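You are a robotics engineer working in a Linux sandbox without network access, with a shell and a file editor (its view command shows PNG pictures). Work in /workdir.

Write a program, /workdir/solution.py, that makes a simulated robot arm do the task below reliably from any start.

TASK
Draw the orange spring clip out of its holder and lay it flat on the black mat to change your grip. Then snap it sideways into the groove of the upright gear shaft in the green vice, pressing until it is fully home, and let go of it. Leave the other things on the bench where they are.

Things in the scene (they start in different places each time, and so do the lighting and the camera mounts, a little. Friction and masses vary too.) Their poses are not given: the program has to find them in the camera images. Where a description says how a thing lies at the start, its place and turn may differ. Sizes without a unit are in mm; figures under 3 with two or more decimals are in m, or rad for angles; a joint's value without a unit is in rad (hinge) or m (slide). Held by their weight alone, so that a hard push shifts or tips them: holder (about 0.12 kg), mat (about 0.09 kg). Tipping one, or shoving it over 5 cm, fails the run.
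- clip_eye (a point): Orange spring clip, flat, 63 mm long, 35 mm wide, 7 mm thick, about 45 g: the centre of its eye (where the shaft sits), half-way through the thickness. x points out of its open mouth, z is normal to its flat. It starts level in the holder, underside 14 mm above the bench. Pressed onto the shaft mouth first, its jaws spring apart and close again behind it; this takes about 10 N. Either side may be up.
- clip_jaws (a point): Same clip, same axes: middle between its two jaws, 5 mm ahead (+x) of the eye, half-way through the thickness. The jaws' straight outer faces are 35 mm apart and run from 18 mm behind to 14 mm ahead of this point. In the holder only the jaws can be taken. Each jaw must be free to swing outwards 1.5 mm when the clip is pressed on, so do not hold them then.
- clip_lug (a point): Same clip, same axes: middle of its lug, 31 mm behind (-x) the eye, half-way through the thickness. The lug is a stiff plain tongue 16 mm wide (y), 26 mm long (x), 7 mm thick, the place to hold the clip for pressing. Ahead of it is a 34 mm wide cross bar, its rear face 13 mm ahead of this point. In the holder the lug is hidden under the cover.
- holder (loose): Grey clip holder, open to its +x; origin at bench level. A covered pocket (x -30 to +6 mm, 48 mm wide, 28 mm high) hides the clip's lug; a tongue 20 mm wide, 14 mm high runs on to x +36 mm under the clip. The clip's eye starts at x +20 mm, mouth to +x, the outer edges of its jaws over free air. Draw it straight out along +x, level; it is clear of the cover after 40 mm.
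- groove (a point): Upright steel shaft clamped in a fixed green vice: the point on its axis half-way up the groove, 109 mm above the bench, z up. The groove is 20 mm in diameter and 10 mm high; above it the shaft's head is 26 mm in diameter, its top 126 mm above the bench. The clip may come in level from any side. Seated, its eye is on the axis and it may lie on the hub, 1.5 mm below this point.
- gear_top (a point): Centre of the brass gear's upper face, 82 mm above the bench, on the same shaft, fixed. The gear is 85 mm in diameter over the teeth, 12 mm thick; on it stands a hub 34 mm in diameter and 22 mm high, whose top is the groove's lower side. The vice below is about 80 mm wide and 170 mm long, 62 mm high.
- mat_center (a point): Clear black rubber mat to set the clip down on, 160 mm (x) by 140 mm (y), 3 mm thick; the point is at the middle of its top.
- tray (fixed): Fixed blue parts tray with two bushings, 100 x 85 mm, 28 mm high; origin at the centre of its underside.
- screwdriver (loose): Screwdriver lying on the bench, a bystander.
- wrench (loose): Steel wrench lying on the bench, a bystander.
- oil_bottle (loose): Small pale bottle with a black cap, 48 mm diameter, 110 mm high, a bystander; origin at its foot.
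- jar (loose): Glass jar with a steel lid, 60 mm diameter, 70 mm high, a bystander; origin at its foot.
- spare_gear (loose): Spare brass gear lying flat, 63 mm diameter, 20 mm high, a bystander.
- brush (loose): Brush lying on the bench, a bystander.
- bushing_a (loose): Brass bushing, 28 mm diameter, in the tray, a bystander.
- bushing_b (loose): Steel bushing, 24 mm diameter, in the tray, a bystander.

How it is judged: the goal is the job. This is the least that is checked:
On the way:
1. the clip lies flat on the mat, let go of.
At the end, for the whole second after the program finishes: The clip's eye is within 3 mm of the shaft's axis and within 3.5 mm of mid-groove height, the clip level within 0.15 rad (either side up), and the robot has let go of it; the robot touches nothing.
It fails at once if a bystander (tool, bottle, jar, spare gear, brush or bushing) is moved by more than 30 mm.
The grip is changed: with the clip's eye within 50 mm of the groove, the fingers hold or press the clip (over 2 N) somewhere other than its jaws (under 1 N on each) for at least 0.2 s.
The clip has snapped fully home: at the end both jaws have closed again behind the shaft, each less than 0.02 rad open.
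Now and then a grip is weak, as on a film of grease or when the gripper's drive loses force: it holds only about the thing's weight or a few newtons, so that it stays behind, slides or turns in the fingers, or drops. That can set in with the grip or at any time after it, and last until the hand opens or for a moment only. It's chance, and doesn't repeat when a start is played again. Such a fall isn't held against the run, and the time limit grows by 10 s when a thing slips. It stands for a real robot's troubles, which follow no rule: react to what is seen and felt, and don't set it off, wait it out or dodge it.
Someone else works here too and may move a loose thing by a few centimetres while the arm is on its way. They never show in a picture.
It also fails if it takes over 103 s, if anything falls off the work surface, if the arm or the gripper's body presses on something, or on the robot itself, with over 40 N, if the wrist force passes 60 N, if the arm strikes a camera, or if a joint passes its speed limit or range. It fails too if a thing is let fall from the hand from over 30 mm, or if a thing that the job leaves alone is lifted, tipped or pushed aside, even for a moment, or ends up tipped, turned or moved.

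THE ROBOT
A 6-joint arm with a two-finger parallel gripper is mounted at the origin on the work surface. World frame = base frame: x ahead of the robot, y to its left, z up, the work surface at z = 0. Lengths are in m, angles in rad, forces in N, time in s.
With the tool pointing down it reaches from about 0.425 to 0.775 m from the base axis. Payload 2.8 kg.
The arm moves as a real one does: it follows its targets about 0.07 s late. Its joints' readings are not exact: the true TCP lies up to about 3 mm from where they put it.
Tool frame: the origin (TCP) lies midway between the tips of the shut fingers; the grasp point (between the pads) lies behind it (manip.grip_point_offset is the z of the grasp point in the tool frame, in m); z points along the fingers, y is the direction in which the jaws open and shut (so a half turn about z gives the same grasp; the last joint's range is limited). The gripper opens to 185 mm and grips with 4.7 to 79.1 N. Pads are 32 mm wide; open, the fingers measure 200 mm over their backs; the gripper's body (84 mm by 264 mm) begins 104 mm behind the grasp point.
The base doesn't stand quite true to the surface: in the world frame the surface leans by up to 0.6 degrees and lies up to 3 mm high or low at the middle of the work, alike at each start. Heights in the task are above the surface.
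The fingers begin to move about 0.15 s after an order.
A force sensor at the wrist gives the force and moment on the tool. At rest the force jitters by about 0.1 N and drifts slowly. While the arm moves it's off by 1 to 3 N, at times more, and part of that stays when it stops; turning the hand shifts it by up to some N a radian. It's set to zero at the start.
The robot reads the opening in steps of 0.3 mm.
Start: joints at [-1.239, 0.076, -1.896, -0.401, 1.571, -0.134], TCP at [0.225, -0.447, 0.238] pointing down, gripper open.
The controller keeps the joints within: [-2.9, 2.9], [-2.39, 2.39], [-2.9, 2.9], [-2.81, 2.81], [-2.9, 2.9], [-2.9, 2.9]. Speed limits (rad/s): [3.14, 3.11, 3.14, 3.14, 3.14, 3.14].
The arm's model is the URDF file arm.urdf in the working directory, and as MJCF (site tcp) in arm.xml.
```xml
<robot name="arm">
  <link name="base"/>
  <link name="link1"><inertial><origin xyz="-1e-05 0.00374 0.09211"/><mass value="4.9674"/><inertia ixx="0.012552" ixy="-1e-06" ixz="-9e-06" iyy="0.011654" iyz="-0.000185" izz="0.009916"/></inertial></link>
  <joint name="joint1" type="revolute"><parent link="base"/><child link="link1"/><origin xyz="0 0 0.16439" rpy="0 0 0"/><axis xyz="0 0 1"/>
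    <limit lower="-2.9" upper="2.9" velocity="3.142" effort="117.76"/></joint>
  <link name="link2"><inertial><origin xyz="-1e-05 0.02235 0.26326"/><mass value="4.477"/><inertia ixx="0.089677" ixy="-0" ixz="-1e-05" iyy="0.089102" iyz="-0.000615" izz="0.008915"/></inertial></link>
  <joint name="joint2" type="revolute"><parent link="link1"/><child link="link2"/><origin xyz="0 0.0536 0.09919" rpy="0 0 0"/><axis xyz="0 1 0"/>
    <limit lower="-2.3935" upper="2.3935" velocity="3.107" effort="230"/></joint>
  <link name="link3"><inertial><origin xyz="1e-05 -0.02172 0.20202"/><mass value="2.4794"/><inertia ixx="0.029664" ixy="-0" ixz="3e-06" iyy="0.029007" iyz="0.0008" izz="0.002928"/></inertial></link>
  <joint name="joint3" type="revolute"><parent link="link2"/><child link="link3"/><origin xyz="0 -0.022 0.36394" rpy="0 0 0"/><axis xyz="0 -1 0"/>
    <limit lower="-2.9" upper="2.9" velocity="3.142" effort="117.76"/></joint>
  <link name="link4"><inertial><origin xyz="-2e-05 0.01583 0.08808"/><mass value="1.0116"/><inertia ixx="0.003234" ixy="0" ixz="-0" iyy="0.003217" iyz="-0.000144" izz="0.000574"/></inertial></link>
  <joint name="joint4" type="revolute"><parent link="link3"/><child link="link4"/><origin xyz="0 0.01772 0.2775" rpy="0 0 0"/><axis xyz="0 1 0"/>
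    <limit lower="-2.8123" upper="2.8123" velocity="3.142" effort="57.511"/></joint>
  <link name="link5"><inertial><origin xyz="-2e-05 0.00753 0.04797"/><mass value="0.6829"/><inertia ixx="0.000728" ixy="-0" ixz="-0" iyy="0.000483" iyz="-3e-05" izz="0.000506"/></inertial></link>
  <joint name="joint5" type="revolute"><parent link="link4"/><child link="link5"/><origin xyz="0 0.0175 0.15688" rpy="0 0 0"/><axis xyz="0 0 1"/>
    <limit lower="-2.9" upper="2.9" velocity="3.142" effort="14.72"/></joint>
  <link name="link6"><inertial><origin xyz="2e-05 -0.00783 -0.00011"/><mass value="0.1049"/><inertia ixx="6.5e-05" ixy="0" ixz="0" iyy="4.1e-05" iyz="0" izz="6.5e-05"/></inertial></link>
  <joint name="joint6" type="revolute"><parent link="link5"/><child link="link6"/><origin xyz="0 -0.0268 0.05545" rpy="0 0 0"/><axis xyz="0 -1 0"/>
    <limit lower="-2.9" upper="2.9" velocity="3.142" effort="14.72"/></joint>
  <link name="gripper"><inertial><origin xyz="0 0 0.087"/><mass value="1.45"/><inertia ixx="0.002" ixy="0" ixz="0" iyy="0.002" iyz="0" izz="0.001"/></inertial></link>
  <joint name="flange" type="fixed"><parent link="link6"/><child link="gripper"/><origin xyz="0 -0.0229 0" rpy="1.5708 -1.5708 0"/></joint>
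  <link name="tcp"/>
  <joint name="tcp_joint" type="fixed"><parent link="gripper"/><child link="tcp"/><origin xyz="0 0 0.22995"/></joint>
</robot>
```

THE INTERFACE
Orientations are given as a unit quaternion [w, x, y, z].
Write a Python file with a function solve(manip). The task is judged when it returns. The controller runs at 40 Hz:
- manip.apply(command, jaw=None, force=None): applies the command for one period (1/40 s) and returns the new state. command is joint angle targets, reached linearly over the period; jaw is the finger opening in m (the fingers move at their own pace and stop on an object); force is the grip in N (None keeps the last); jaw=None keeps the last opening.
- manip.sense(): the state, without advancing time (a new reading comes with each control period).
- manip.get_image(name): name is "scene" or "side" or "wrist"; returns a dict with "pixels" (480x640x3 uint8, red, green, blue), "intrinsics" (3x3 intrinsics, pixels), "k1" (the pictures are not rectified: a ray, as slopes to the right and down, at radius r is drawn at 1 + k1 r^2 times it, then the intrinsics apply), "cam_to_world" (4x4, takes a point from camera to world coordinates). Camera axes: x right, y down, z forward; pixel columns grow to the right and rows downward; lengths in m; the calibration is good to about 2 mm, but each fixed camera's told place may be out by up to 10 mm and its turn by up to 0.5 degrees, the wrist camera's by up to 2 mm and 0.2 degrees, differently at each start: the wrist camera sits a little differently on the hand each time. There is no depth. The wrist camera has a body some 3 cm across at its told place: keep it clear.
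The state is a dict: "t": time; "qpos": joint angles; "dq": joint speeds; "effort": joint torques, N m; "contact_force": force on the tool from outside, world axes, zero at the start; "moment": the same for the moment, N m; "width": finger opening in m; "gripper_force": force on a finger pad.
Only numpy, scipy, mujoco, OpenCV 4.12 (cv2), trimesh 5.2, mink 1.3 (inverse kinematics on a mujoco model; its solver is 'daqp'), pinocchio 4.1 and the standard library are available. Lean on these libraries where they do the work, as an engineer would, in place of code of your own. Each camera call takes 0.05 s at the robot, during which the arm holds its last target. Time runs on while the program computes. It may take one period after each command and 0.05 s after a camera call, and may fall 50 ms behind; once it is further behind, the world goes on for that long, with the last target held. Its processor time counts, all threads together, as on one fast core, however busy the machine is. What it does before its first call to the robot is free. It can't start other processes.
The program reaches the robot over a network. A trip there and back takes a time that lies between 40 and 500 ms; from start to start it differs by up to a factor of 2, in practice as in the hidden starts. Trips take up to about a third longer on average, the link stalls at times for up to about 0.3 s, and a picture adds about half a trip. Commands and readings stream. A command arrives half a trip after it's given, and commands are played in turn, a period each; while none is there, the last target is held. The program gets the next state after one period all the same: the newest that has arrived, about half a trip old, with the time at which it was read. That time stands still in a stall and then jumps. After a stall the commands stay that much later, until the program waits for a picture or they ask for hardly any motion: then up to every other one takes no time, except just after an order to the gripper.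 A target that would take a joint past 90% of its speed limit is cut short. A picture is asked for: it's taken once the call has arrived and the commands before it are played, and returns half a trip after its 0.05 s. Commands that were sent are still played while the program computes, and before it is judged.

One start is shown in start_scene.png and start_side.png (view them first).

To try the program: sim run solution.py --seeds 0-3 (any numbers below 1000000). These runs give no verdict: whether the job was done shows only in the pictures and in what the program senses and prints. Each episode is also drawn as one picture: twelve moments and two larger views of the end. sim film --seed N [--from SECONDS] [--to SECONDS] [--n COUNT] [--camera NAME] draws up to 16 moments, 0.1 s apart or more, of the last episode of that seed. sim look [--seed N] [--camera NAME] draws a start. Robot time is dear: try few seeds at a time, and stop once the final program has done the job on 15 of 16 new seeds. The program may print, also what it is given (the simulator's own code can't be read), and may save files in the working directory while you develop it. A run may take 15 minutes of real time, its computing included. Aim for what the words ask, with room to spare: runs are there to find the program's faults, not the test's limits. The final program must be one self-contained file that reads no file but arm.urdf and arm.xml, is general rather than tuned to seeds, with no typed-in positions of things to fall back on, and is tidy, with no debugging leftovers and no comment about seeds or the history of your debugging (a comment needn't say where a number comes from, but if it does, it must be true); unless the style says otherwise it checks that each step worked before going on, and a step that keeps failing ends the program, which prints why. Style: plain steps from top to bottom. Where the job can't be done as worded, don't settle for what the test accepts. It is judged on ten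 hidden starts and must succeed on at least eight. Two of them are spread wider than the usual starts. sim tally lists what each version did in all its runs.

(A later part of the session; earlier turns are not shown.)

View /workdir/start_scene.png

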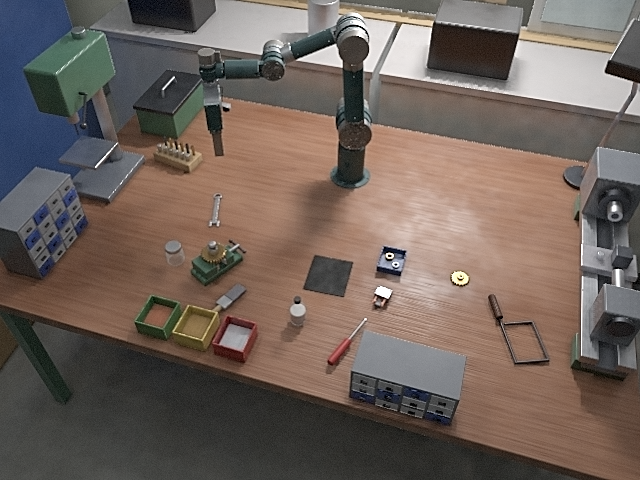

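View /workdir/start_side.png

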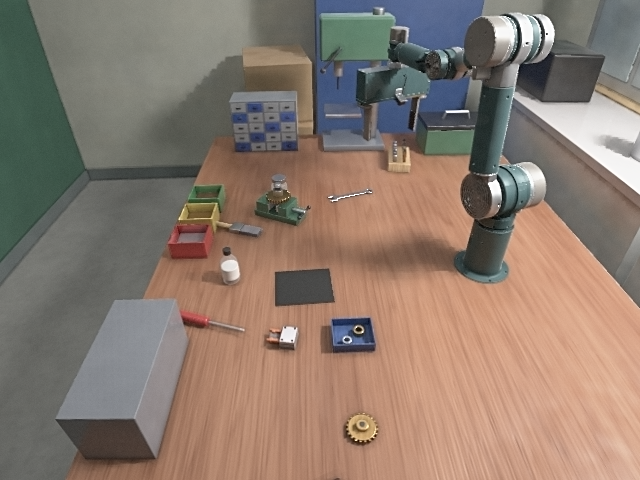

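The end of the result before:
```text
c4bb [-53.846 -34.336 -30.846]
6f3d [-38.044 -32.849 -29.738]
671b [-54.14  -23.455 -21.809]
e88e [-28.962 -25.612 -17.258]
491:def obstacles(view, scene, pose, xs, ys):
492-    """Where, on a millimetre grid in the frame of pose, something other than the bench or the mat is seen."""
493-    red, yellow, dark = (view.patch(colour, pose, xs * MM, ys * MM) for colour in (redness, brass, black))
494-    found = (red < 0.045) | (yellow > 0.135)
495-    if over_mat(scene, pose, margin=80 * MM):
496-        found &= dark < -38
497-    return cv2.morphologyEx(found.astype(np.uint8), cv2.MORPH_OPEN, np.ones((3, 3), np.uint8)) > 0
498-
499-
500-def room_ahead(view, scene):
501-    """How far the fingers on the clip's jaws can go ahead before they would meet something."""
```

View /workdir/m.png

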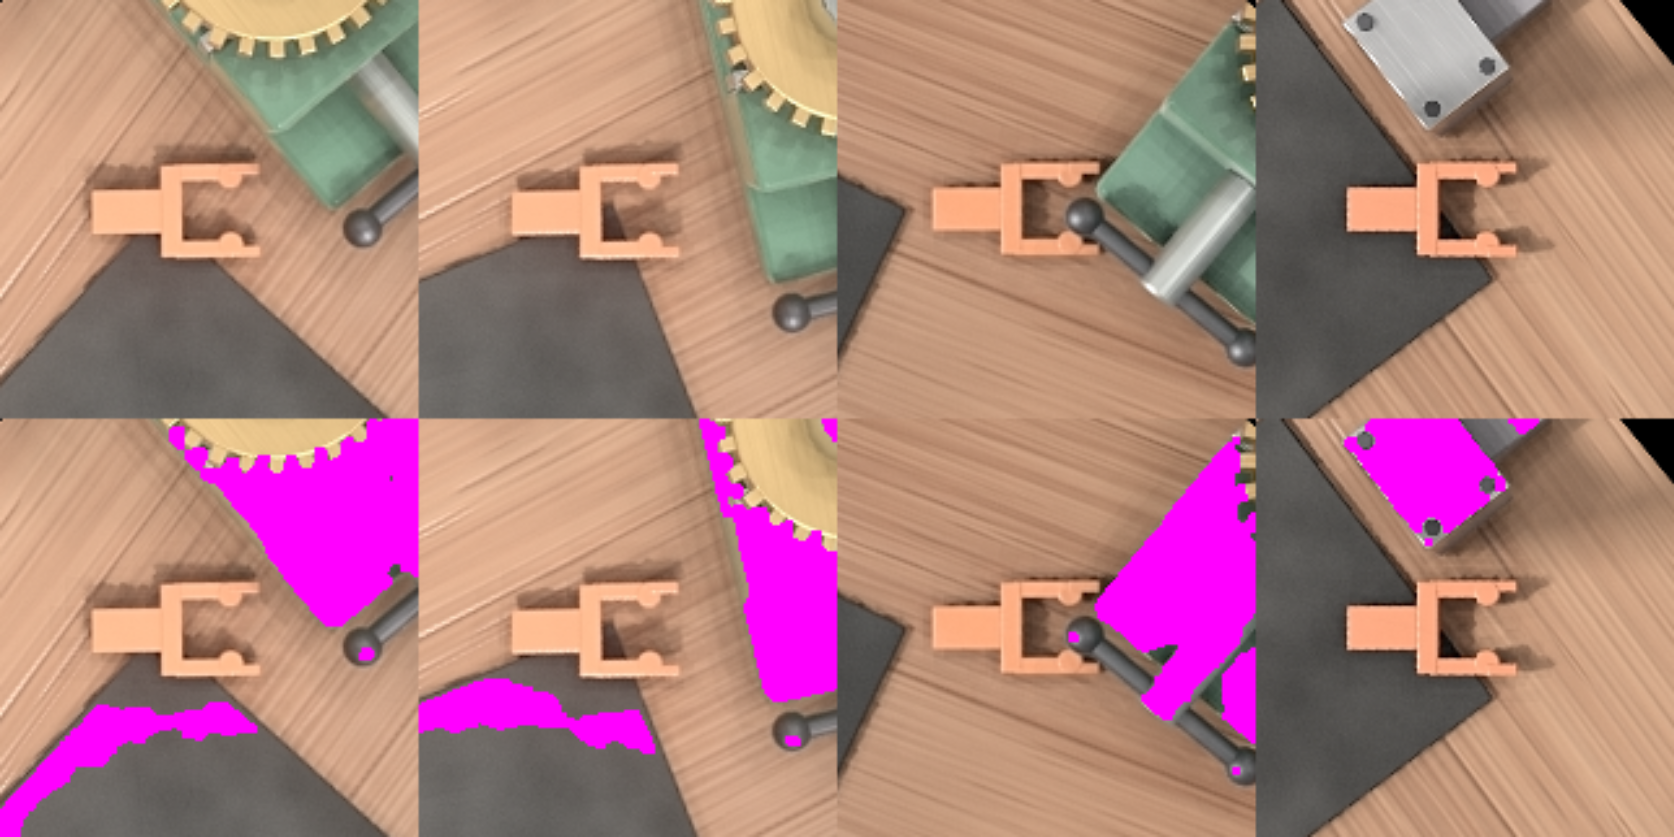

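```bash
cd /workdir && cat -n solution.py | sed -n 1,440p
```

```bash
cd /workdir && cat -n solution.py | sed -n 441,900p; cat t7.py t8.py t5.py
```

```text
     1	"""Draw the spring clip from its holder, regrip it on the mat and snap it onto the shaft.
     2	
     3	Things are found with the wrist camera by matching flat patterns, and heights by touch.
     4	A pose is (x, y, z, yaw) in metres and radians; the tool always points straight down.
     5	"""
     6	from collections import namedtuple
     7	from dataclasses import dataclass
     8	from functools import partial
     9	
    10	import cv2
    11	import mink
    12	import mujoco
    13	import numpy as np
    14	from scipy.optimize import minimize
    15	
    16	cv2.setNumThreads(1)
    17	
    18	MM = 0.001
    19	PERIOD = 1 / 40
    20	TRIES = 4
    21	
    22	# Heights above the bench, from the task.
    23	MAT_TOP, CLIP_IN_HOLDER, COVER_TOP = 3 * MM, 14 * MM, 28 * MM
    24	VICE_TOP, GEAR_TOP, HUB_TOP, GROOVE, HEAD_TOP = 62 * MM, 82 * MM, 104 * MM, 109 * MM, 126 * MM
    25	
    26	# The clip; places on it are measured ahead of its eye.
    27	THICKNESS, JAWS_WIDTH, LUG_WIDTH = 7 * MM, 35 * MM, 16 * MM
    28	COVER_MIDDLE = -32 * MM  # of the holder, while the clip is in it
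    29	JAWS_HOLD = 6 * MM  # middle of the pads on the jaws
    30	LUG_HOLD = -34 * MM  # middle of the pads on the lug, their front edges at the cross bar
    31	DRAW, SHORTEST_DRAW = 40 * MM, 34 * MM
    32	
    33	# The hand.
    34	PAD_HALF, BODY_HEIGHT, BODY_HALF = 16 * MM, 115 * MM, np.array([42, 132]) * MM
    35	WIDE_OPEN, JAWS_OPEN, LUG_OPEN = 180 * MM, 44 * MM, 26 * MM
    36	JAWS_FORCE, LUG_FORCE, LIGHT_FORCE = 18.0, 55.0, 6.0
    37	TURN_LIMIT = 2.1  # of the hand, either way from pointing away from the base
    38	CAMERA_AHEAD, FINGER_SPEED = 68 * MM, 0.18
    39	CARRY_HEIGHT, ABOVE_ALL = 60 * MM, 145 * MM  # over the tray and the holder; over the shaft and the bottle
    40	
    41	# A move takes its pace times the root of its length. Joint friction bends brisk moves by millimetres.
    42	BRISK, GENTLE, STEADY = 2.8, 6.0, 12.0
    43	
    44	# Where the hand goes to look over the work area, until the thing it looks for is in sight.
    45	STATIONS = [np.array([x, y, 0.36, 0.0]) for x, y in
    46	            [(0.56, -0.20), (0.56, 0.16), (0.50, 0.36), (0.64, -0.02), (0.48, -0.02), (0.52, -0.40)]]
    47	
    48	
    49	class StepFailed(Exception):
    50	    """A step did not have the effect it should have had."""
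    51	
    52	
    53	# ---------------------------------------------------------------- poses
    54	
    55	def wrap(angle):
    56	    return (angle + np.pi) % (2 * np.pi) - np.pi
    57	
    58	
    59	def bearing(vector):
    60	    return np.arctan2(vector[1], vector[0])
    61	
    62	
    63	def shifted(pose, ahead=0.0, left=0.0, up=0.0):
    64	    """The pose moved along its own axes."""
    65	    c, s = np.cos(pose[3]), np.sin(pose[3])
    66	    return pose + np.array([c * ahead - s * left, s * ahead + c * left, up, 0.0])
    67	
    68	
    69	def relative(pose, origin):
    70	    """The pose as seen from origin: ahead, left, up, turn."""
    71	    c, s = np.cos(origin[3]), np.sin(origin[3])
    72	    x, y, z, turn = pose - origin
    73	    return np.array([c * x + s * y, c * y - s * x, z, wrap(turn)])
    74	
    75	
    76	def at_height(pose, z):
    77	    return np.array([pose[0], pose[1], z, pose[3]])
    78	
    79	
    80	def facing(pose, yaw):
    81	    return np.array([*pose[:3], yaw])
    82	
    83	
    84	def clip_in(tool, in_hand):
    85	    """The pose of a clip that is at in_hand relative to the tool."""
    86	    return facing(shifted(tool, *in_hand[:3]), tool[3] + in_hand[3])
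    87	
    88	
    89	def distance(a, b):
    90	    """Seen from above."""
    91	    return np.hypot(*(a - b)[:2])
    92	
    93	
    94	def comfortable(pose, limit=TURN_LIMIT):
    95	    """The pose with its yaw held to what the wrist does easily there."""
    96	    return facing(pose, bearing(pose) + np.clip(wrap(pose[3] - bearing(pose)), -limit, limit))
    97	
    98	
    99	# ---------------------------------------------------------------- vision
   100	
   101	Match = namedtuple("Match", "pose score")
   102	
   103	
   104	def orange(r, g, b):
   105	    return np.clip(np.minimum(r - g, 3.5 * (g - b)), 0, 90)
   106	
   107	
   108	def brass(r, g, b):
   109	    return np.clip((np.minimum(r, g) - b) / (r + g + 20), 0, 0.15)
   110	
   111	
   112	def black(r, g, b):
   113	    top = np.maximum(np.maximum(r, g), b)
   114	    return -np.clip(top - np.minimum(np.minimum(r, g), b) + 0.25 * top, 0, 80)
   115	
   116	
   117	def warmth(r, g, b):
   118	    """Positive for the wood and the clip, near zero for grey things."""
   119	    return (r - b) / (r + b + 20)
   120	
   121	
   122	def redness(r, g, b):
   123	    """Positive for the wood in light and shade, near or below zero for the vice, the tray and steel."""
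   124	    return (r - g) / (r + g + 20)
   125	
   126	
   127	class Pattern:
   128	    """What a flat thing looks like from above in one colour measure.
   129	
   130	    look(x, y) gives the expected value at a point in mm from the thing's origin, NaN where
   131	    it doesn't matter. reach bounds the pattern, grain is the detail that is compared, and
   132	    period is the turn after which it looks the same (0 for a round thing).
   133	    """
   134	
   135	    def __init__(self, colour, look, reach, grain, period=2 * np.pi):
   136	        self.colour, self.look, self.grain, self.period = colour, look, grain, period
   137	        x, y = np.meshgrid(*[np.arange(-reach, reach + grain / 2, grain)] * 2)
   138	        values = self.draw(x, y, grain)
   139	        used = np.isfinite(values)
   140	        self.x, self.y, self.values = x[used] * MM, y[used] * MM, values[used]
   141	        self.cell = 2 * grain
   142	        x, y = np.meshgrid(*[np.arange(-(reach // self.cell), reach // self.cell + 1) * self.cell] * 2)
   143	        self.stamps = []
   144	        for yaw in np.arange(0, period, np.pi / 18) if period else [0.0]:
   145	            c, s = np.cos(yaw), np.sin(yaw)
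   146	            stamp = self.draw(c * x + s * y, c * y - s * x, self.cell)
   147	            self.stamps.append((yaw, np.nan_to_num(stamp - np.nanmean(stamp)).astype(np.float32)))
   148	
   149	    def draw(self, x, y, blur):
   150	        steps = np.linspace(-0.5, 0.5, 5) * blur
   151	        return np.mean([self.look(x + i, y + j) for i in steps for j in steps], axis=0)
   152	
   153	
   154	def box(x, y, x0, x1, half_width):
   155	    return (x >= x0) & (x <= x1) & (abs(y) <= half_width)
   156	
   157	
   158	def clip_outline(x, y):
   159	    jaws = box(x, abs(y) - 15, -13, 19, 2.5) | (np.hypot(x - 8, abs(y) - 13) <= 4.5)
   160	    return jaws | box(x, y, -18, -10.3, 17) | box(x, y, -44, -18, 8)
   161	
   162	
   163	def clip_look(x, y):
   164	    return np.where(box(x, y, -50, 25, 23), clip_outline(x, y), np.nan)
   165	
   166	
   167	def jaws_look(x, y):
   168	    return np.where(box(x, y, -13, 24, 22), clip_outline(x, y), np.nan)
   169	
   170	
   171	def seated_look(x, y):
   172	    return np.where(box(x, y, -32, 24, 22) & (np.hypot(x, y) > 17), clip_outline(x, y), np.nan)
   173	
   174	
   175	def holder_look(x, y, drawn):
   176	    cover, tongue = box(x, y, -50, -14, 24), box(x, y, -14, 16, 10)
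   177	    value = np.select([cover, clip_outline(x - drawn, y), tongue], [0.0, 1.0, 0.0], 0.55)
   178	    return np.where(box(x, y, -57, 26 + drawn, 30), value, np.nan)
   179	
   180	
   181	def mat_look(x, y):
   182	    return np.where(box(x, y, -98, 98, 88), box(x, y, -80, 80, 70), np.nan)
   183	
   184	
   185	def gear_look(x, y):
   186	    r = np.hypot(x, y)
   187	    return np.where((r > 24) & (r < 56), r < 40, np.nan)
   188	
   189	
   190	def hub_look(x, y):
   191	    r = np.hypot(x, y)
   192	    return np.where((r > 10) & (r < 23), r > 16.7, np.nan)
   193	
   194	
   195	CLIP = Pattern(orange, clip_look, reach=56, grain=1.0)
   196	JAWS = Pattern(orange, jaws_look, reach=32, grain=0.8)
   197	SEATED = Pattern(orange, seated_look, reach=40, grain=0.8)
   198	HOLDERS = {drawn: Pattern(orange, partial(holder_look, drawn=drawn), reach=max(65, 35 + drawn), grain=1.25)
   199	           for drawn in range(0, 61, 5)}  # by how many mm the clip is drawn out
   200	MAT = Pattern(black, mat_look, reach=132, grain=3.0, period=np.pi)
   201	GEAR = Pattern(brass, gear_look, reach=56, grain=2.0, period=0)
   202	HUB = Pattern(brass, hub_look, reach=24, grain=0.6, period=0)
   203	
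   204	
   205	class View:
   206	    """One picture from the wrist camera."""
   207	
   208	    HAND_SLOPE = 0.27  # below this ray the gripper's body fills the picture
   209	
   210	    def __init__(self, shot):
   211	        self.channels = cv2.split(shot["pixels"].astype(np.float32))
   212	        self.intrinsics, self.k1 = np.asarray(shot["intrinsics"]), shot["k1"]
   213	        self.rotation, self.origin = shot["cam_to_world"][:3, :3], shot["cam_to_world"][:3, 3]
   214	        self.planes = {}
   215	
   216	    def sample(self, colour, x, y, z):
   217	        """The colour measure at world points (2-D arrays), NaN where they are out of sight."""
   218	        if colour not in self.planes:
   219	            self.planes[colour] = cv2.GaussianBlur(colour(*self.channels).astype(np.float32), (0, 0), 0.8)
   220	        rays = (np.stack([x, y, np.broadcast_to(z, x.shape)], axis=-1) - self.origin) @ self.rotation
   221	        slopes = rays[..., :2] / rays[..., 2:]
   222	        radius2 = (slopes ** 2).sum(axis=-1, keepdims=True)
   223	        pixels = slopes * (1 + self.k1 * radius2) * self.intrinsics.diagonal()[:2] + self.intrinsics[:2, 2]
   224	        values = cv2.remap(self.planes[colour], pixels.astype(np.float32), None, cv2.INTER_LINEAR,
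   225	                           borderMode=cv2.BORDER_CONSTANT, borderValue=np.nan)
   226	        values[(slopes[..., 1] > self.HAND_SLOPE) | (radius2[..., 0] > 1.2)] = np.nan
   227	        return values
   228	
   229	    def patch(self, colour, pose, xs, ys):
   230	        """The colour measure on a grid of points given in the frame of pose."""
   231	        x, y = np.meshgrid(xs, ys)
   232	        c, s = np.cos(pose[3]), np.sin(pose[3])
   233	        return self.sample(colour, pose[0] + c * x - s * y, pose[1] + s * x + c * y, pose[2])
   234	
   235	    def along_ray(self, pose, z):
   236	        """What is seen at pose, if it really lies at height z."""
   237	        scale = (z - self.origin[2]) / (pose[2] - self.origin[2])
   238	        return np.array([*(self.origin + scale * (pose[:3] - self.origin)), pose[3]])
   239	
   240	    def score(self, pattern, pose):
   241	        """Correlation between the picture and the pattern laid at pose."""
   242	        c, s = np.cos(pose[3]), np.sin(pose[3])
   243	        x, y = pose[0] + c * pattern.x - s * pattern.y, pose[1] + s * pattern.x + c * pattern.y
   244	        seen = self.sample(pattern.colour, x[None], y[None], pose[2])[0]
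   245	        visible = np.isfinite(seen)
   246	        if visible.mean() < 0.6:
   247	            return 0.0
   248	        a, b = seen[visible] - seen[visible].mean(), pattern.values[visible] - pattern.values[visible].mean()
   249	        return a @ b / (np.linalg.norm(a) * np.linalg.norm(b) + 1e-9)
   250	
   251	    def refine(self, pattern, pose):
   252	        """The best match close to pose, at the same height."""
   253	        size = pattern.grain * MM
   254	        axes = np.array([[size, 0, 0, 0], [0, size, 0, 0], [0, 0, 0, 0.04]])[:3 if pattern.period else 2]
   255	        start = np.zeros(len(axes))
   256	        best = minimize(lambda step: -self.score(pattern, pose + step @ axes), start, method="Nelder-Mead",
   257	                        options={"initial_simplex": np.vstack([start, np.eye(len(axes))]),
   258	                                 "xatol": 0.05, "fatol": 1e-3, "maxfev": 120})
   259	        return Match(pose + best.x @ axes, -best.fun)
   260	
   261	    def fit_height(self, pattern, pose, offsets):
   262	        """The best match among heights offset from that of pose, told by the pattern's apparent size."""
   263	        return best_of([self.refine(pattern, self.along_ray(pose, pose[2] + dz)) for dz in offsets])
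   264	
   265	    def find(self, pattern, near, radius, turn=np.pi):
   266	        """The best match at the height of near, within radius and turn of it."""
   267	        cell = pattern.cell * MM
   268	        count = int(radius / cell) + len(pattern.stamps[0][1]) // 2
   269	        offsets = np.arange(-count, count + 1) * cell
   270	        plane = self.sample(pattern.colour, *np.meshgrid(near[0] + offsets, near[1] + offsets), near[2])
   271	        if np.isnan(plane).all():
   272	            return Match(near, 0.0)
   273	        plane = np.nan_to_num(plane - np.nanmedian(plane))
   274	        guesses = []
   275	        for yaw, stamp in pattern.stamps:
   276	            if abs(wrap(yaw - near[3])) <= turn:
   277	                i, j = cv2.minMaxLoc(cv2.matchTemplate(plane, stamp, cv2.TM_CCORR))[3]
   278	                middle = len(stamp) // 2
   279	                pose = np.array([near[0] + offsets[i + middle], near[1] + offsets[j + middle], near[2], yaw])
   280	                guesses.append(Match(pose, self.score(pattern, pose)))
   281	        return self.refine(pattern, best_of(guesses).pose)
   282	
   283	
   284	def best_of(matches):
   285	    return max(matches, key=lambda match: match.score)
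   286	
   287	
   288	# ---------------------------------------------------------------- the arm
   289	
   290	class Arm:
   291	    """Straight-line motion, guarded motion, the gripper and the wrist camera."""
   292	
   293	    def __init__(self, manip):
   294	        model = mujoco.MjModel.from_xml_path("arm.xml")
   295	        self.target, self.reading = mink.Configuration(model), mink.Configuration(model)
   296	        self.task = mink.FrameTask("tcp", "site", position_cost=1.0, orientation_cost=0.3)
   297	        self.manip = manip
   298	        self.state = manip.sense()
   299	        self.target.update(self.state["qpos"])
   300	        self.pose = self.measured()
   301	
   302	    def measured(self):
   303	        """The tool's pose according to the latest joint readings."""
   304	        self.reading.update(self.state["qpos"])
   305	        tool = self.reading.get_transform_frame_to_world("tcp", "site").as_matrix()
   306	        return np.array([*tool[:3, 3], bearing(tool[:, 0])])
   307	
   308	    def command(self, pose, **gripper):
   309	        c, s = np.cos(pose[3]), np.sin(pose[3])
   310	        self.task.set_target(mink.SE3.from_matrix(np.array(
   311	            [[c, s, 0, pose[0]], [s, -c, 0, pose[1]], [0, 0, -1, pose[2]], [0, 0, 0, 1]])))
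   312	        for _ in range(2):
   313	            self.target.integrate_inplace(mink.solve_ik(self.target, [self.task], 1.0, "daqp", 1e-6), 1.0)
   314	        if np.linalg.norm(self.task.compute_error(self.target)) > 2 * MM:
   315	            raise StepFailed("the place is out of the arm's reach")
   316	        self.pose = pose
   317	        self.state = self.manip.apply(self.target.q, **gripper)
   318	
   319	    def wait(self, seconds):
   320	        for _ in range(round(seconds / PERIOD)):
   321	            self.command(self.pose)
   322	
   323	    def wait_for(self, condition, seconds):
   324	        for _ in range(round(seconds / PERIOD)):
   325	            if condition():
   326	                return True
   327	            self.command(self.pose)
   328	        return False
   329	
   330	    def move(self, goal, pace=BRISK):
   331	        """Smooth straight move; the hand turns the way round that its joint allows."""
   332	        outward = bearing(goal)
   333	        start, way = self.pose, facing(goal, outward + wrap(goal[3] - outward)) - self.pose
   334	        length = np.linalg.norm(way[:3])
   335	        seconds = max(0.25, pace * np.sqrt(length), (abs(way[3]) + 2 * length) / 1.25)
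   336	        count = int(np.ceil(seconds / PERIOD))
   337	        for u in np.arange(1, count + 1) / count:
   338	            self.command(start + way * u ** 3 * (10 - 15 * u + 6 * u * u))
   339	
   340	    def rise_to(self, z):
   341	        if self.pose[2] < z:
   342	            self.move(at_height(self.pose, z))
   343	
   344	    def travel(self, goal):
   345	        """Go to goal over the top of everything on the bench."""
   346	        self.rise_to(ABOVE_ALL)
   347	        self.move(at_height(goal, max(goal[2], ABOVE_ALL)))
   348	        if goal[2] < ABOVE_ALL:
   349	            self.move(goal)
   350	
   351	    def settle(self):
   352	        """Wait until the readings, which come late, show the arm at rest on its target."""
   353	        self.wait_for(lambda: np.linalg.norm((self.measured() - self.pose)[:3]) < 0.6 * MM
   354	                      and np.abs(self.state["dq"]).max() < 0.015, 1.2)
   355	
   356	    def force(self):
   357	        return np.array(self.state["contact_force"])
   358	
   359	    def creep(self, goal, lead, rest, enough):
   360	        """Go straight towards goal until enough(push, way_to_go) holds for two readings.
   361	
   362	        push is the force against the motion, over the contact-free reading rest. The target runs
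   363	        only about lead ahead of the readings, which bounds the force however late they come.
   364	        Returns the measured pose at the stop, or None if the goal was reached first.
   365	        """
   366	        start, length = self.pose, np.linalg.norm((goal - self.pose)[:3])
   367	        direction = facing(goal - start, 0.0) / length
   368	        sent, streak, waited = 0.0, 0, 0.0
   369	        while waited < 1.0:
   370	            reached = (self.measured() - start) @ direction
   371	            streak = streak + 1 if enough((rest - self.force()) @ direction[:3], length - reached) else 0
   372	            if streak == 2:
   373	                return start + reached * direction
   374	            if sent == length and reached > length - 0.3 * MM:
   375	                break
   376	            waited += PERIOD * (sent == length)
   377	            sent = min(length, sent + np.clip(reached + lead - sent, 0.8 * MM * PERIOD, 2.5 * lead * PERIOD))
   378	            self.command(start + sent * direction)
   379	        return None
   380	
   381	    def touch_down(self, z, above, below):
   382	        """Feel for a surface from above to below height z, lift clear of it and return its height."""
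   383	        rest = self.force()
   384	        self.move(at_height(self.pose, z + above), GENTLE)
   385	        contact = self.creep(at_height(self.pose, z - below), 1.15 * MM, rest, lambda push, _: push > 5)
   386	        if contact is None:
   387	            raise StepFailed("felt no surface where one should be")
   388	        self.command(shifted(contact, up=1.5 * MM))
   389	        self.move(shifted(contact, up=4 * MM))
   390	        return contact[2]
   391	
   392	    def set_opening(self, width):
   393	        self.command(self.pose, jaw=width)
   394	
   395	    def open(self, width):
   396	        self.set_opening(width)
   397	        if not self.wait_for(lambda: abs(self.state["width"] - width) < 2 * MM, 3.0):
   398	            raise StepFailed("the fingers did not open")
   399	
   400	    def grip(self, width, force, slack=3 * MM):
   401	        """Close on something that should be width wide, or up to slack less."""
   402	        self.settle()
   403	        opening = self.state["width"]
   404	        self.command(self.pose, jaw=0.0, force=force)
   405	        self.wait_for(lambda: self.state["width"] < width + 1.5 * MM, 2.0)
   406	        self.wait(0.2 + slack / FINGER_SPEED)
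   407	        closed = self.state["width"]
   408	        if not -slack < closed - width < 3 * MM:
   409	            self.open(opening)
   410	            raise StepFailed(f"the fingers closed to {closed / MM:.0f} mm, not {width / MM:.0f} mm")
   411	
   412	    def is_empty(self):
   413	        return self.state["width"] < 4 * MM
   414	
   415	    def look(self):
   416	        self.wait(0.1)
   417	        view = View(self.manip.get_image("wrist"))
   418	        self.state = self.manip.sense()
   419	        return view
   420	
   421	
   422	# ---------------------------------------------------------------- what is where
   423	
   424	@dataclass
   425	class Scene:
   426	    """What is known of the bench. Heights are as the arm's joint readings give them."""
   427	
   428	    bench: float = 0.0  # height of the bench where it was last felt
   429	    shaft: np.ndarray = None  # the top of its head
   430	    mat: np.ndarray = None  # the middle of its top
   431	    holder: np.ndarray = None  # the top of the clip's eye when the clip is fully in it
   432	    clip: np.ndarray = None  # the eye, half-way through the thickness; None after a mishap
   433	    in_hand: np.ndarray = None  # the clip's pose relative to the tool while it is gripped
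   434	
   435	
   436	def require(match, score, complaint):
   437	    if match.score < score:
   438	        raise StepFailed(f"{complaint} (match {match.score:.2f})")
   439	    return match.pose
   440
```

```text
   441	
   442	def survey(arm, views, pattern, z, sure, name):
   443	    """Find a thing from the stations, going on to the next until the match is sure."""
   444	    matches = []
   445	    for index, station in enumerate(STATIONS):
   446	        if index == len(views):
   447	            arm.set_opening(WIDE_OPEN)
   448	            arm.travel(station)
   449	            views.append(arm.look())
   450	        matches.append(views[index].find(pattern, at_height(station, z), radius=0.3))
   451	        if matches[-1].score > sure:
   452	            break
   453	    return require(best_of(matches), 0.85 * sure, f"can't find the {name}")
   454	
   455	
   456	def in_holder(scene):
   457	    ahead, left, _, turn = relative(scene.clip, scene.holder)
   458	    return -5 * MM < ahead < 31 * MM and abs(left) < 6 * MM and abs(turn) < 0.3
   459	
   460	
   461	def over_mat(scene, pose, margin=0.0):
   462	    return (abs(relative(pose, scene.mat)[:2]) - margin < [80 * MM, 70 * MM]).all()
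   463	
   464	
   465	def on_mat(scene):
   466	    corners = [(19, 17), (19, -17), (-44, 8), (-44, -8)]
   467	    return all(over_mat(scene, shifted(scene.clip, x * MM, y * MM)) for x, y in corners)
   468	
   469	
   470	def in_groove(scene):
   471	    return distance(scene.clip, scene.shaft) < 25 * MM and -30 * MM < scene.clip[2] - scene.shaft[2] < -8 * MM
   472	
   473	
   474	def hand_fits(scene, tool, opening):
   475	    """Whether the wrist can take this pose with fingers and body clear of the shaft and its gear."""
   476	    ahead, left, up, _ = relative(scene.shaft, tool)
   477	    body, fingers = (np.linalg.norm(np.maximum(np.abs([ahead, left]) - half, 0))
   478	                     for half in (BODY_HALF, [PAD_HALF, opening / 2 + 12 * MM]))
   479	    return (abs(wrap(tool[3] - bearing(tool))) <= TURN_LIMIT
   480	            and (up < BODY_HEIGHT - 6 * MM or body > 18 * MM)
   481	            and (up < 6 * MM or fingers > (20 if up < HEAD_TOP - GEAR_TOP + 10 * MM else 46) * MM))
   482	
   483	
   484	def held_clip(view, pattern, expected):
   485	    """The pose of the clip if it sits in the fingers as expected, else None."""
   486	    match = view.refine(pattern, expected)
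   487	    ahead, left, _, turn = relative(match.pose, expected)
   488	    return match.pose if match.score > 0.6 and np.hypot(ahead, left) < 6 * MM and abs(turn) < 0.15 else None
   489	
   490	
   491	def obstacles(view, scene, pose, xs, ys):
   492	    """Where, on a millimetre grid in the frame of pose, something other than the bench or the mat is seen."""
   493	    red, yellow, dark = (view.patch(colour, pose, xs * MM, ys * MM) for colour in (redness, brass, black))
   494	    found = (red < 0.045) | (yellow > 0.135)
   495	    if over_mat(scene, pose, margin=80 * MM):
   496	        found &= dark < -38
   497	    return cv2.morphologyEx(found.astype(np.uint8), cv2.MORPH_OPEN, np.ones((3, 3), np.uint8)) > 0
   498	
   499	
   500	def room_ahead(view, scene):
   501	    """How far the fingers on the clip's jaws can go ahead before they would meet something."""
   502	    ways = np.arange(2, 50)
   503	    front = at_height(shifted(scene.clip, JAWS_HOLD + PAD_HALF), scene.bench + 22 * MM)
   504	    blocked = obstacles(view, scene, front, ways, np.arange(-29, 30)).any(axis=0)
   505	    return ways[blocked.argmax()] * MM if blocked.any() else np.inf
   506	
   507	
   508	def holder_stayed(view, clip):
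   509	    """Whether the drawn clip shows no grey cover over its lug and no grey tongue in its eye."""
   510	    lug, eye, mouth = (np.nanmean(view.patch(warmth, shifted(clip, x * MM, up=THICKNESS / 2),
   511	                                             np.arange(-2, 3) * MM, np.arange(-4, 5) * MM)) for x in (-23, -4, 15))
   512	    return min(lug, eye) > 0.6 * mouth - 0.03
   513	
   514	
   515	def see_holder(view, scene):
   516	    """Whether the clip is seen in the holder, fully or partly. If so, both poses are updated."""
   517	    matches = {}
   518	    for drawn, pattern in HOLDERS.items():
   519	        matches[drawn] = view.find(pattern, scene.holder, radius=0.06, turn=0.7)
   520	        if matches[0].score > 0.82:
   521	            break
   522	    drawn = max(matches, key=lambda drawn: matches[drawn].score)
   523	    if matches[drawn].score < 0.7 or drawn > 30:
   524	        return False
   525	    scene.holder = matches[drawn].pose
   526	    jaws = view.find(JAWS, shifted(scene.holder, drawn * MM, up=-THICKNESS / 2), radius=0.01, turn=0.4)
   527	    scene.clip = jaws.pose
   528	    return jaws.score > 0.5 and in_holder(scene)
   529	
   530	
   531	def search_for_clip(arm, scene):
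   532	    """Find the clip again after a mishap, wherever it has come to rest. Returns the last view of it."""
   533	    arm.rise_to(ABOVE_ALL)
   534	    arm.set_opening(WIDE_OPEN)
   535	    for place in (arm.pose, scene.mat, scene.shaft, scene.holder):
   536	        arm.travel(shifted(facing(at_height(place, 0.24), bearing(place)), ahead=-15 * MM))
   537	        view = arm.look()
   538	        if distance(place, scene.holder) < 0.15 and see_holder(view, scene):
   539	            return view
   540	        heights = scene.bench + np.array([0.0, VICE_TOP, GEAR_TOP + 15 * MM]) + THICKNESS
   541	        match = best_of([view.find(CLIP, at_height(place, z), radius=0.22) for z in heights])
   542	        if match.score > 0.6:
   543	            return measure_fallen_clip(arm, scene, match.pose)
   544	    raise StepFailed("can't find the clip")
   545	
   546	
   547	def measure_fallen_clip(arm, scene, near):
   548	    """Get the clip's pose and height from close by. Returns the view."""
   549	    z = max(near[2] + 55 * MM, scene.shaft[2] + 12 * MM if distance(near, scene.shaft) < 0.2 else 0.0)
   550	    arm.set_opening(120 * MM)
   551	    arm.travel(at_height(shifted(facing(near, bearing(near)), -45 * MM), z))
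   552	    view = arm.look()
   553	    if distance(near, scene.holder) < 0.1 and see_holder(view, scene):
   554	        return view
   555	    mat = view.find(MAT, scene.mat, radius=0.05, turn=0.5)
   556	    if mat.score > 0.7:
   557	        scene.mat = mat.pose
   558	    pose = view.find(CLIP, near, radius=0.04, turn=0.5).pose
   559	    pose = require(view.fit_height(CLIP, pose, np.arange(-35, 41, 5) * MM), 0.6, "can't see the fallen clip")
   560	    floor = pose[2] - THICKNESS
   561	    scene.clip = view.along_ray(pose, (scene.bench if near_bench(scene, floor) else floor) + THICKNESS / 2)
   562	    return view
   563	
   564	
   565	def near_bench(scene, z):
   566	    return z < scene.bench + 25 * MM
   567	
   568	
   569	def clutter(view, scene, hold, width):
   570	    """The share of the ground under the worse-placed finger that something else takes up."""
   571	    along, across = np.arange(-19, 20), width / 2 / MM + np.arange(3, 19)
   572	    return max(obstacles(view, scene, hold, along, side * across).mean() for side in (1, -1))
   573	
   574	
   575	def choose_grip(view, scene):
   576	    """A pose for the fingers about the fallen clip, and the clip's width between them.
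   577	
   578	    A square grip on the jaws is best; beside the vice it may have to be on the lug, or askew.
   579	    """
   580	    solid = CLIP.values > 0.5
   581	    grips = []
   582	    for ahead in (0.0, LUG_HOLD - 4 * MM):
   583	        x, y = CLIP.x[solid] - ahead, CLIP.y[solid]
   584	        for turn in np.arange(-12, 12) * np.pi / 12:
   585	            c, s = np.cos(turn), np.sin(turn)
   586	            between_pads = (c * y - s * x)[abs(c * x + s * y) < PAD_HALF + 2 * MM]
   587	            width = np.ptp(between_pads) + 1 * MM
   588	            hold = facing(shifted(scene.clip, ahead, up=-THICKNESS / 2), scene.clip[3] + turn)
   589	            hold = shifted(hold, left=between_pads.min() + width / 2)
   590	            in_the_way = clutter(view, scene, hold, width) if near_bench(scene, hold[2]) else 0.0
   591	            if abs(s) < 0.9 and in_the_way < 0.3 and hand_fits(scene, hold, width + 12 * MM):
   592	                cost = 8 * in_the_way + abs(s) + 0.1 * (ahead != 0) + 0.05 * (c < 0)
   593	                grips.append((cost, hold, width))
   594	    if not grips:
   595	        raise StepFailed("the clip lies where the hand has no room to take it")
   596	    return min(grips, key=lambda grip: grip[0])[1:]
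   597	
   598	
   599	# ---------------------------------------------------------------- single moves
   600	
   601	def let_go(arm, scene, opening):
   602	    arm.open(opening)
   603	    scene.in_hand = None
   604	
   605	
   606	def draw_from_holder(arm, scene):
   607	    """Take the clip by its jaws and draw it straight out."""
   608	    def over_cover(height):
   609	        return at_height(shifted(scene.holder, COVER_MIDDLE), scene.bench + COVER_TOP + height)
   610	
   611	    # Feel the cover's height, then look again from just above it.
   612	    arm.set_opening(JAWS_OPEN)
   613	    arm.travel(over_cover(25 * MM))
   614	    if not see_holder(arm.look(), scene):
   615	        raise StepFailed("can't see the clip in the holder")
   616	    arm.set_opening(20 * MM)
   617	    arm.move(over_cover(20 * MM))
   618	    bench = arm.touch_down(scene.bench + COVER_TOP, above=4.5 * MM, below=6 * MM) - COVER_TOP
   619	    arm.set_opening(JAWS_OPEN)
   620	    arm.move(shifted(arm.pose, up=4 * MM))
   621	    view = arm.look()
   622	    scene.holder = at_height(scene.holder, bench + CLIP_IN_HOLDER + THICKNESS)
   623	    if not see_holder(view, scene) or distance(over_cover(0.0), arm.pose) > 12 * MM:
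   624	        raise StepFailed("the holder has been moved")
   625	    scene.bench = bench
   626	
   627	    # Where something is in the way the draw is cut short, and if that won't do the holder is eased back first.
   628	    drawn = max(0.0, relative(scene.clip, scene.holder)[0] - 2 * MM)
   629	    room = room_ahead(view, scene) - 3 * MM
   630	    draw = np.clip(room + drawn, SHORTEST_DRAW, DRAW) - drawn
   631	    if draw - room > 30 * MM:
   632	        raise StepFailed("there is no room to draw the clip")
   633	
   634	    hold = at_height(shifted(scene.clip, JAWS_HOLD), scene.bench + CLIP_IN_HOLDER - 0.8 * MM)
   635	    arm.move(at_height(hold, arm.pose[2]))
   636	    arm.move(hold, GENTLE)
   637	    arm.grip(JAWS_WIDTH, JAWS_FORCE)
   638	    in_hand = relative(scene.clip, hold)
   639	    if draw > room:
   640	        arm.move(shifted(hold, room - draw - drawn - 2 * MM), STEADY)
   641	    arm.move(shifted(hold, min(draw, room), up=0.4 * MM), STEADY)
   642	
   643	    view = arm.look()
   644	    clip = held_clip(view, CLIP, clip_in(arm.pose, in_hand))
   645	    if clip is None or arm.is_empty() or not holder_stayed(view, clip):
   646	        arm.open(JAWS_OPEN)
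   647	        raise StepFailed("the clip did not come clear of the holder")
   648	    scene.in_hand = in_hand
   649	
   650	
   651	def pick_up_fallen_clip(arm, scene, view):
   652	    """Lower the open fingers about the clip until they touch what it lies on, and close them."""
   653	    hold, width = choose_grip(view, scene)
   654	    arm.set_opening(width + 12 * MM)
   655	    arm.move(at_height(hold, arm.pose[2]))
   656	    arm.move(shifted(hold, up=30 * MM))
   657	    floor = arm.touch_down(hold[2], above=(6 if near_bench(scene, hold[2]) else 10) * MM, below=10 * MM)
   658	    arm.move(at_height(hold, floor + 0.7 * MM), GENTLE)
   659	    arm.grip(width, JAWS_FORCE, slack=width - 5 * MM)
   660	    scene.in_hand = at_height(relative(scene.clip, hold), THICKNESS / 2 - 1 * MM)
   661	
   662	
   663	def lay_on_mat(arm, scene):
   664	    """Carry the held clip to the mat, set it down with its mouth towards the shaft and let go."""
   665	    in_hand = scene.in_hand
   666	
   667	    def hand_at(height):
   668	        mouth = comfortable(facing(scene.mat, bearing(scene.shaft - scene.mat)), 1.6)[3]
   669	        yaw = comfortable(facing(scene.mat, mouth - in_hand[3]))[3]
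   670	        eye = shifted(facing(scene.mat, yaw + in_hand[3]), 12 * MM)
   671	        return at_height(shifted(facing(eye, yaw), *-in_hand[:2]), scene.bench + MAT_TOP + height)
   672	
   673	    arm.move(shifted(arm.pose, up=9 * MM), GENTLE)
   674	    arm.rise_to(scene.bench + (ABOVE_ALL if distance(arm.pose, scene.shaft) < 0.12 else CARRY_HEIGHT))
   675	    arm.move(at_height(hand_at(0.0), arm.pose[2]))
   676	    view = arm.look()
   677	    if arm.is_empty():
   678	        raise StepFailed("the clip fell on the way to the mat")
   679	    scene.mat = require(view.find(MAT, scene.mat, radius=0.06, turn=0.6), 0.5, "can't see the mat")
   680	
   681	    if scene.clip is not None and held_clip(view, CLIP, clip_in(arm.pose, in_hand)) is not None:
   682	        arm.move(hand_at(20 * MM))
   683	    else:
   684	        # It may hang: sweep it down in a light grip, away from its low end, so that it swings flat on the mat.
   685	        overhang = np.sign(in_hand[0] - 12 * MM * np.cos(in_hand[3]))
   686	        arm.move(shifted(hand_at(60 * MM), overhang * 52 * MM))
   687	        arm.command(arm.pose, force=LIGHT_FORCE)
   688	        arm.move(hand_at(8 * MM), GENTLE)
   689	    level = arm.touch_down(scene.bench + MAT_TOP, above=2.5 * MM, below=8 * MM)
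   690	    arm.move(at_height(arm.pose, level + 1 * MM), GENTLE)
   691	    arm.wait(0.1)
   692	    let_go(arm, scene, JAWS_OPEN + 4 * MM)
   693	    scene.clip = at_height(clip_in(arm.pose, in_hand), level + THICKNESS / 2)
   694	
   695	
   696	def check_on_mat(arm, scene):
   697	    """Rise from the clip just let go of and see how it lies."""
   698	    z = scene.clip[2] + 22 * MM
   699	    arm.move(at_height(arm.pose, z))
   700	    arm.move(at_height(shifted(comfortable(scene.clip), LUG_HOLD - 5 * MM), z))
   701	    view = arm.look()
   702	    scene.clip = require(view.find(CLIP, scene.clip, radius=0.06), 0.7, "the clip is not lying flat")
   703	    scene.mat = require(view.find(MAT, scene.mat, radius=0.05, turn=0.5), 0.5, "can't see the mat")
   704	    if not on_mat(scene):
   705	        raise StepFailed("the clip is not on the mat")
   706	
   707	
   708	def grip_lug(arm, scene):
   709	    """Take the clip by its lug, after sliding the open fingers up against the cross bar."""
   710	    behind = shifted(scene.clip, LUG_HOLD - 4.5 * MM, up=-THICKNESS / 2)
   711	    arm.set_opening(LUG_OPEN)
   712	    arm.move(at_height(behind, arm.pose[2]))
   713	    if arm.pose[2] > behind[2] + 30 * MM:
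   714	        arm.move(shifted(behind, up=25 * MM))
   715	    if in_groove(scene):
   716	        underside = behind[2]
   717	        arm.move(shifted(behind, up=4 * MM), GENTLE)
   718	    else:
   719	        # Only the bare fingertips tell the mat's height well enough to find the groove by it.
   720	        underside = arm.touch_down(behind[2], above=2 * MM, below=9 * MM)
   721	        scene.bench, scene.mat = underside - MAT_TOP, at_height(scene.mat, underside)
   722	    arm.move(at_height(shifted(behind, 5 * MM), underside + 1.1 * MM), GENTLE)
   723	    arm.grip(LUG_WIDTH, LUG_FORCE)
   724	    scene.in_hand = np.array([-LUG_HOLD, 0.0, underside + THICKNESS / 2 - arm.measured()[2], 0.0])
   725	
   726	
   727	def lift_by_lug(arm, scene):
   728	    """Grip the lug and raise the clip a little; set it back and grip afresh if the grip gives way."""
   729	    for _ in range(TRIES):
   730	        grip_lug(arm, scene)
   731	        start = arm.pose
   732	        arm.move(shifted(start, up=9 * MM), GENTLE)
   733	        if arm.state["gripper_force"] > 0.3 * LUG_FORCE:
   734	            return
   735	        print(f"At {arm.state['t']:.0f} s: the grip on the lug has given way.")
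   736	        if not arm.is_empty():
   737	            arm.move(shifted(start, up=3 * MM), GENTLE)
   738	        let_go(arm, scene, JAWS_OPEN)
   739	        check_on_mat(arm, scene)
   740	    raise StepFailed("the grip on the lug keeps giving way")
   741	
   742	
   743	def line_up(arm, scene):
   744	    """Bring the held clip level with the groove, on the side of the mat."""
   745	    heading = comfortable(facing(scene.shaft, bearing(scene.shaft - scene.mat)), 1.6)
   746	    groove = shifted(heading, up=GROOVE - HEAD_TOP)
   747	    before = shifted(groove, -scene.in_hand[0] - 44 * MM, up=-scene.in_hand[2])
   748	    arm.rise_to(before[2])
   749	    arm.move(before)
   750	    view = arm.look()
   751	    if arm.is_empty():
   752	        raise StepFailed("the clip fell on the way to the shaft")
   753	    scene.clip = held_clip(view, JAWS, clip_in(arm.pose, scene.in_hand))
   754	    if scene.clip is None:
   755	        raise StepFailed("the clip has turned in the fingers")
   756	    if view.fit_height(JAWS, scene.clip, np.arange(-10, 5, 2) * MM).pose[2] < scene.clip[2] - 5 * MM:
   757	        raise StepFailed("the clip droops in the fingers")
   758	    hub = view.find(HUB, shifted(groove, up=HUB_TOP - GROOVE), radius=0.01)
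   759	    scene.shaft = at_height(require(hub, 0.6, "can't see the hub"), scene.shaft[2])
   760	
   761	
   762	def press_home(arm, scene):
   763	    """Press the clip on until the shaft is felt at the back of its eye, then let go."""
   764	    home = arm.pose + [*(scene.shaft - scene.clip)[:2], 0, 0]
   765	    if distance(home, arm.pose) > 34 * MM:
   766	        arm.move(shifted(home, -33 * MM), GENTLE)
   767	    rest = arm.force()
   768	
   769	    def gone_wrong(push, way_to_go):
   770	        # Until the jaws meet the groove there should be no force at all.
   771	        return arm.is_empty() or push > (6 if way_to_go > 16 * MM else 18)
   772	
   773	    stop = arm.creep(shifted(home, -1.5 * MM), 3.5 * MM, rest, gone_wrong)
   774	    if stop is not None and distance(home, stop) > 4 * MM:
   775	        arm.command(stop)
   776	        arm.move(shifted(home, -44 * MM), GENTLE)
   777	        raise StepFailed("the clip did not enter the groove")
   778	    if stop is None:
   779	        stop = arm.creep(shifted(home, 3 * MM), 1.5 * MM, rest, lambda push, _: push > 7)
   780	    if stop is not None:
   781	        arm.move(shifted(stop, -0.5 * MM))
   782	
   783	    let_go(arm, scene, LUG_OPEN + 4 * MM)
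   784	    arm.move(shifted(arm.pose, -8 * MM))
   785	    arm.move(shifted(home, -LUG_HOLD - CAMERA_AHEAD, up=35 * MM))
   786	
   787	
   788	def check_seated(arm, scene):
   789	    groove = facing(shifted(scene.shaft, up=GROOVE - HEAD_TOP), arm.pose[3])
   790	    clip = require(arm.look().find(SEATED, groove, radius=0.02, turn=0.5), 0.6, "the clip is not on the shaft")
   791	    gap = distance(clip, groove)
   792	    if gap > 2 * MM:
   793	        raise StepFailed(f"the clip's eye is {gap / MM:.1f} mm from the shaft's axis")
   794	    print(f"The clip is seated, its eye {gap / MM:.1f} mm from the shaft's axis.")
   795	
   796	
   797	# ---------------------------------------------------------------- the job
   798	
   799	def measure_shaft(arm, scene, views):
   800	    """Find the shaft's axis by eye and the top of its head by touch."""
   801	    gear = survey(arm, views, GEAR, GEAR_TOP, 0.55, "gear")
   802	    above = facing(at_height(gear, ABOVE_ALL), bearing(gear))
   803	    arm.set_opening(4 * MM)
   804	    arm.travel(shifted(above, -CAMERA_AHEAD))
   805	    hub = require(arm.look().find(HUB, at_height(gear, HUB_TOP), radius=0.025), 0.7, "can't see the hub")
   806	    arm.move(facing(at_height(hub, ABOVE_ALL), above[3]))
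   807	    scene.shaft = at_height(hub, arm.touch_down(HEAD_TOP, above=4.5 * MM, below=9 * MM))
   808	    scene.bench = scene.shaft[2] - HEAD_TOP
   809	
   810	
   811	def find_mat_and_holder(arm, scene, views):
   812	    scene.mat = survey(arm, views, MAT, scene.bench + MAT_TOP, 0.82, "mat")
   813	    scene.holder = survey(arm, views, HOLDERS[0], scene.bench + CLIP_IN_HOLDER + THICKNESS, 0.78, "holder")
   814	    scene.clip = scene.holder
   815	
   816	
   817	def bring_clip_to_mat(arm, scene):
   818	    """Lay the clip on the mat: from the holder or, after a mishap, from the fingers or where it fell."""
   819	    if scene.in_hand is None or arm.is_empty():
   820	        scene.in_hand = None
   821	        view = search_for_clip(arm, scene) if scene.clip is None else None
   822	        if in_groove(scene):
   823	            scene.clip = at_height(scene.clip, scene.shaft[2] + GROOVE - HEAD_TOP - 1 * MM)
   824	            return
   825	        if in_holder(scene):
   826	            draw_from_holder(arm, scene)
   827	        elif on_mat(scene) and hand_fits(scene, shifted(scene.clip, LUG_HOLD), LUG_OPEN):
   828	            scene.clip = shifted(scene.clip, up=MAT_TOP)
   829	            return
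   830	        else:
   831	            pick_up_fallen_clip(arm, scene, view)
   832	    lay_on_mat(arm, scene)
   833	    check_on_mat(arm, scene)
   834	
   835	
   836	def snap_clip_on(arm, scene):
   837	    """Take the clip from the mat by its lug and press it into the groove."""
   838	    if scene.clip is None:
   839	        bring_clip_to_mat(arm, scene)
   840	    if in_groove(scene):
   841	        grip_lug(arm, scene)
   842	    else:
   843	        lift_by_lug(arm, scene)
   844	        line_up(arm, scene)
   845	    press_home(arm, scene)
   846	    check_seated(arm, scene)
   847	
   848	
   849	def attempt(step, arm, scene, *args):
   850	    """Run a step; if it fails, run it again without trusting where the clip was."""
   851	    for _ in range(TRIES):
   852	        try:
   853	            return step(arm, scene, *args)
   854	        except StepFailed as trouble:
   855	            print(f"At {arm.state['t']:.0f} s, in {step.__name__}: {trouble}.")
   856	            scene.clip = None
   857	    raise StepFailed(f"{step.__name__} failed {TRIES} times")
   858	
   859	
   860	def solve(manip):
   861	    arm, scene, views = Arm(manip), Scene(), []
   862	    try:
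   863	        attempt(measure_shaft, arm, scene, views)
   864	        attempt(find_mat_and_holder, arm, scene, views)
   865	        attempt(bring_clip_to_mat, arm, scene)
   866	        attempt(snap_clip_on, arm, scene)
   867	    except StepFailed as trouble:
   868	        print(f"Giving up: {trouble}.")
from solution import *
import pickle,glob
from lib0 import pose
np.set_printoptions(precision=3,suppress=True);T=[]
for f in sorted(glob.glob('d/????.pkl')):
    im=pickle.load(open(f,'rb'))[0];vs=list(im.values())
    mat=best_of([View(i).find(MAT,np.array([.56,View(i).origin[1],.002,0]),.3) for i in vs[:3] if pose(i['q'])[2]>.3]).pose
    for k in list(im)[:6]:
        p=pose(im[k]['q']);v=View(im[k])
        if .03<p[2]<.04:
            sc=Scene(p[2]-.036,None,mat,shifted(at_height(p,p[2]-.015),.032))
            if not see_holder(v,sc):continue
            front=at_height(shifted(sc.clip,.022),sc.bench+.022);g=(np.arange(2,50)*MM,np.arange(-29,30)*MM)
            r=v.patch(redness,front,*g);y=v.patch(brass,front,*g);k3=np.ones((3,3))
            print(f,room_ahead(v,sc),'red',cv2.dilate(r,k3).min().round(3),'yellow',cv2.erode(y,k3).max().round(3),'dark',v.patch(black,front,*g).max().round(),over_mat(sc,front,.08))
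from solution import *
import pickle
from top import top
np.set_printoptions(precision=3,suppress=True);I=[]
for f,i,mat in [('c4bb',11,[.482,0,.002,3.04]),('6f3d',10,[.482,0,.002,3.04]),('671b',10,[.4256,-.075,.002,-.075]),('e88e',7,[.49,.08,.002,0])]:
    im=list(pickle.load(open(f'd/{f}.pkl','rb'))[0].values())[i];v=View(im)
    c=v.find(CLIP,np.array([*v.origin[:2],.003,0]),.08).pose;sc=Scene(-.001,None,v.find(MAT,np.array(mat),.06,.5).pose,None,c)
    g=np.arange(-80,81);o=obstacles(v,sc,c,g,g)[::-1];a=top(im,c,c[3],c[2],.08,.001)[...,::-1].copy();b=a.copy();b[o]=(255,0,255)
    d=v.patch(black,sc.mat,np.arange(-60,60)*MM,np.arange(-50,50)*MM);print(f,np.nanpercentile(d,[5,50,95]))
    I.append(np.vstack([a,b]))
cv2.imwrite('m.png',cv2.resize(np.hstack(I),None,fx=2.6,fy=2.6))
from solution import *
import pickle,time
np.set_printoptions(precision=3,suppress=True)
im=pickle.load(open('d/48e6.pkl','rb'))[0];ks=list(im)
for i in (2,3,5,6):
    v=View(im[ks[i]]);sc=Scene(holder=np.array([.522,.1,.0204,-.07]));t=time.time();print(see_holder(v,sc),time.time()-t,sc.holder,relative(sc.clip,sc.holder),[float(round(v.find(p,sc.holder,.06,.9).score,2)) for p in HOLDERS.values()])
for f,i,sh,clip,mat in [('c4bb',11,[.5613,-.2009,.125,0],[.52,-.1142,.0022,3.776],[.482,.0,.002,3.04]),('671b',10,[.6033,-.2814,.125,0],[.5185,-.2016,.0017,5.077],[.4256,-.075,.002,-.075])]:
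    im=pickle.load(open(f'd/{f}.pkl','rb'))[0];v=View(list(im.values())[i]);sc=Scene(-.001,np.array(sh),v.find(MAT,np.array(mat),.06,.5).pose,None,np.array(clip))
    t=time.time();h,w=choose_grip(v,sc);print(relative(h,sc.clip),w,time.time()-t)
# an empty holder must not pass
im=pickle.load(open('d/5378.pkl','rb'))[0];ks=list(im);print(ks)
for i in (6,7):
    v=View(im[ks[i]]);sc=Scene(holder=np.array([.506,.025,.02,.04]));print(see_holder(v,sc),[float(round(v.find(p,sc.holder,.06,.9).score,2)) for p in HOLDERS.values()])
```

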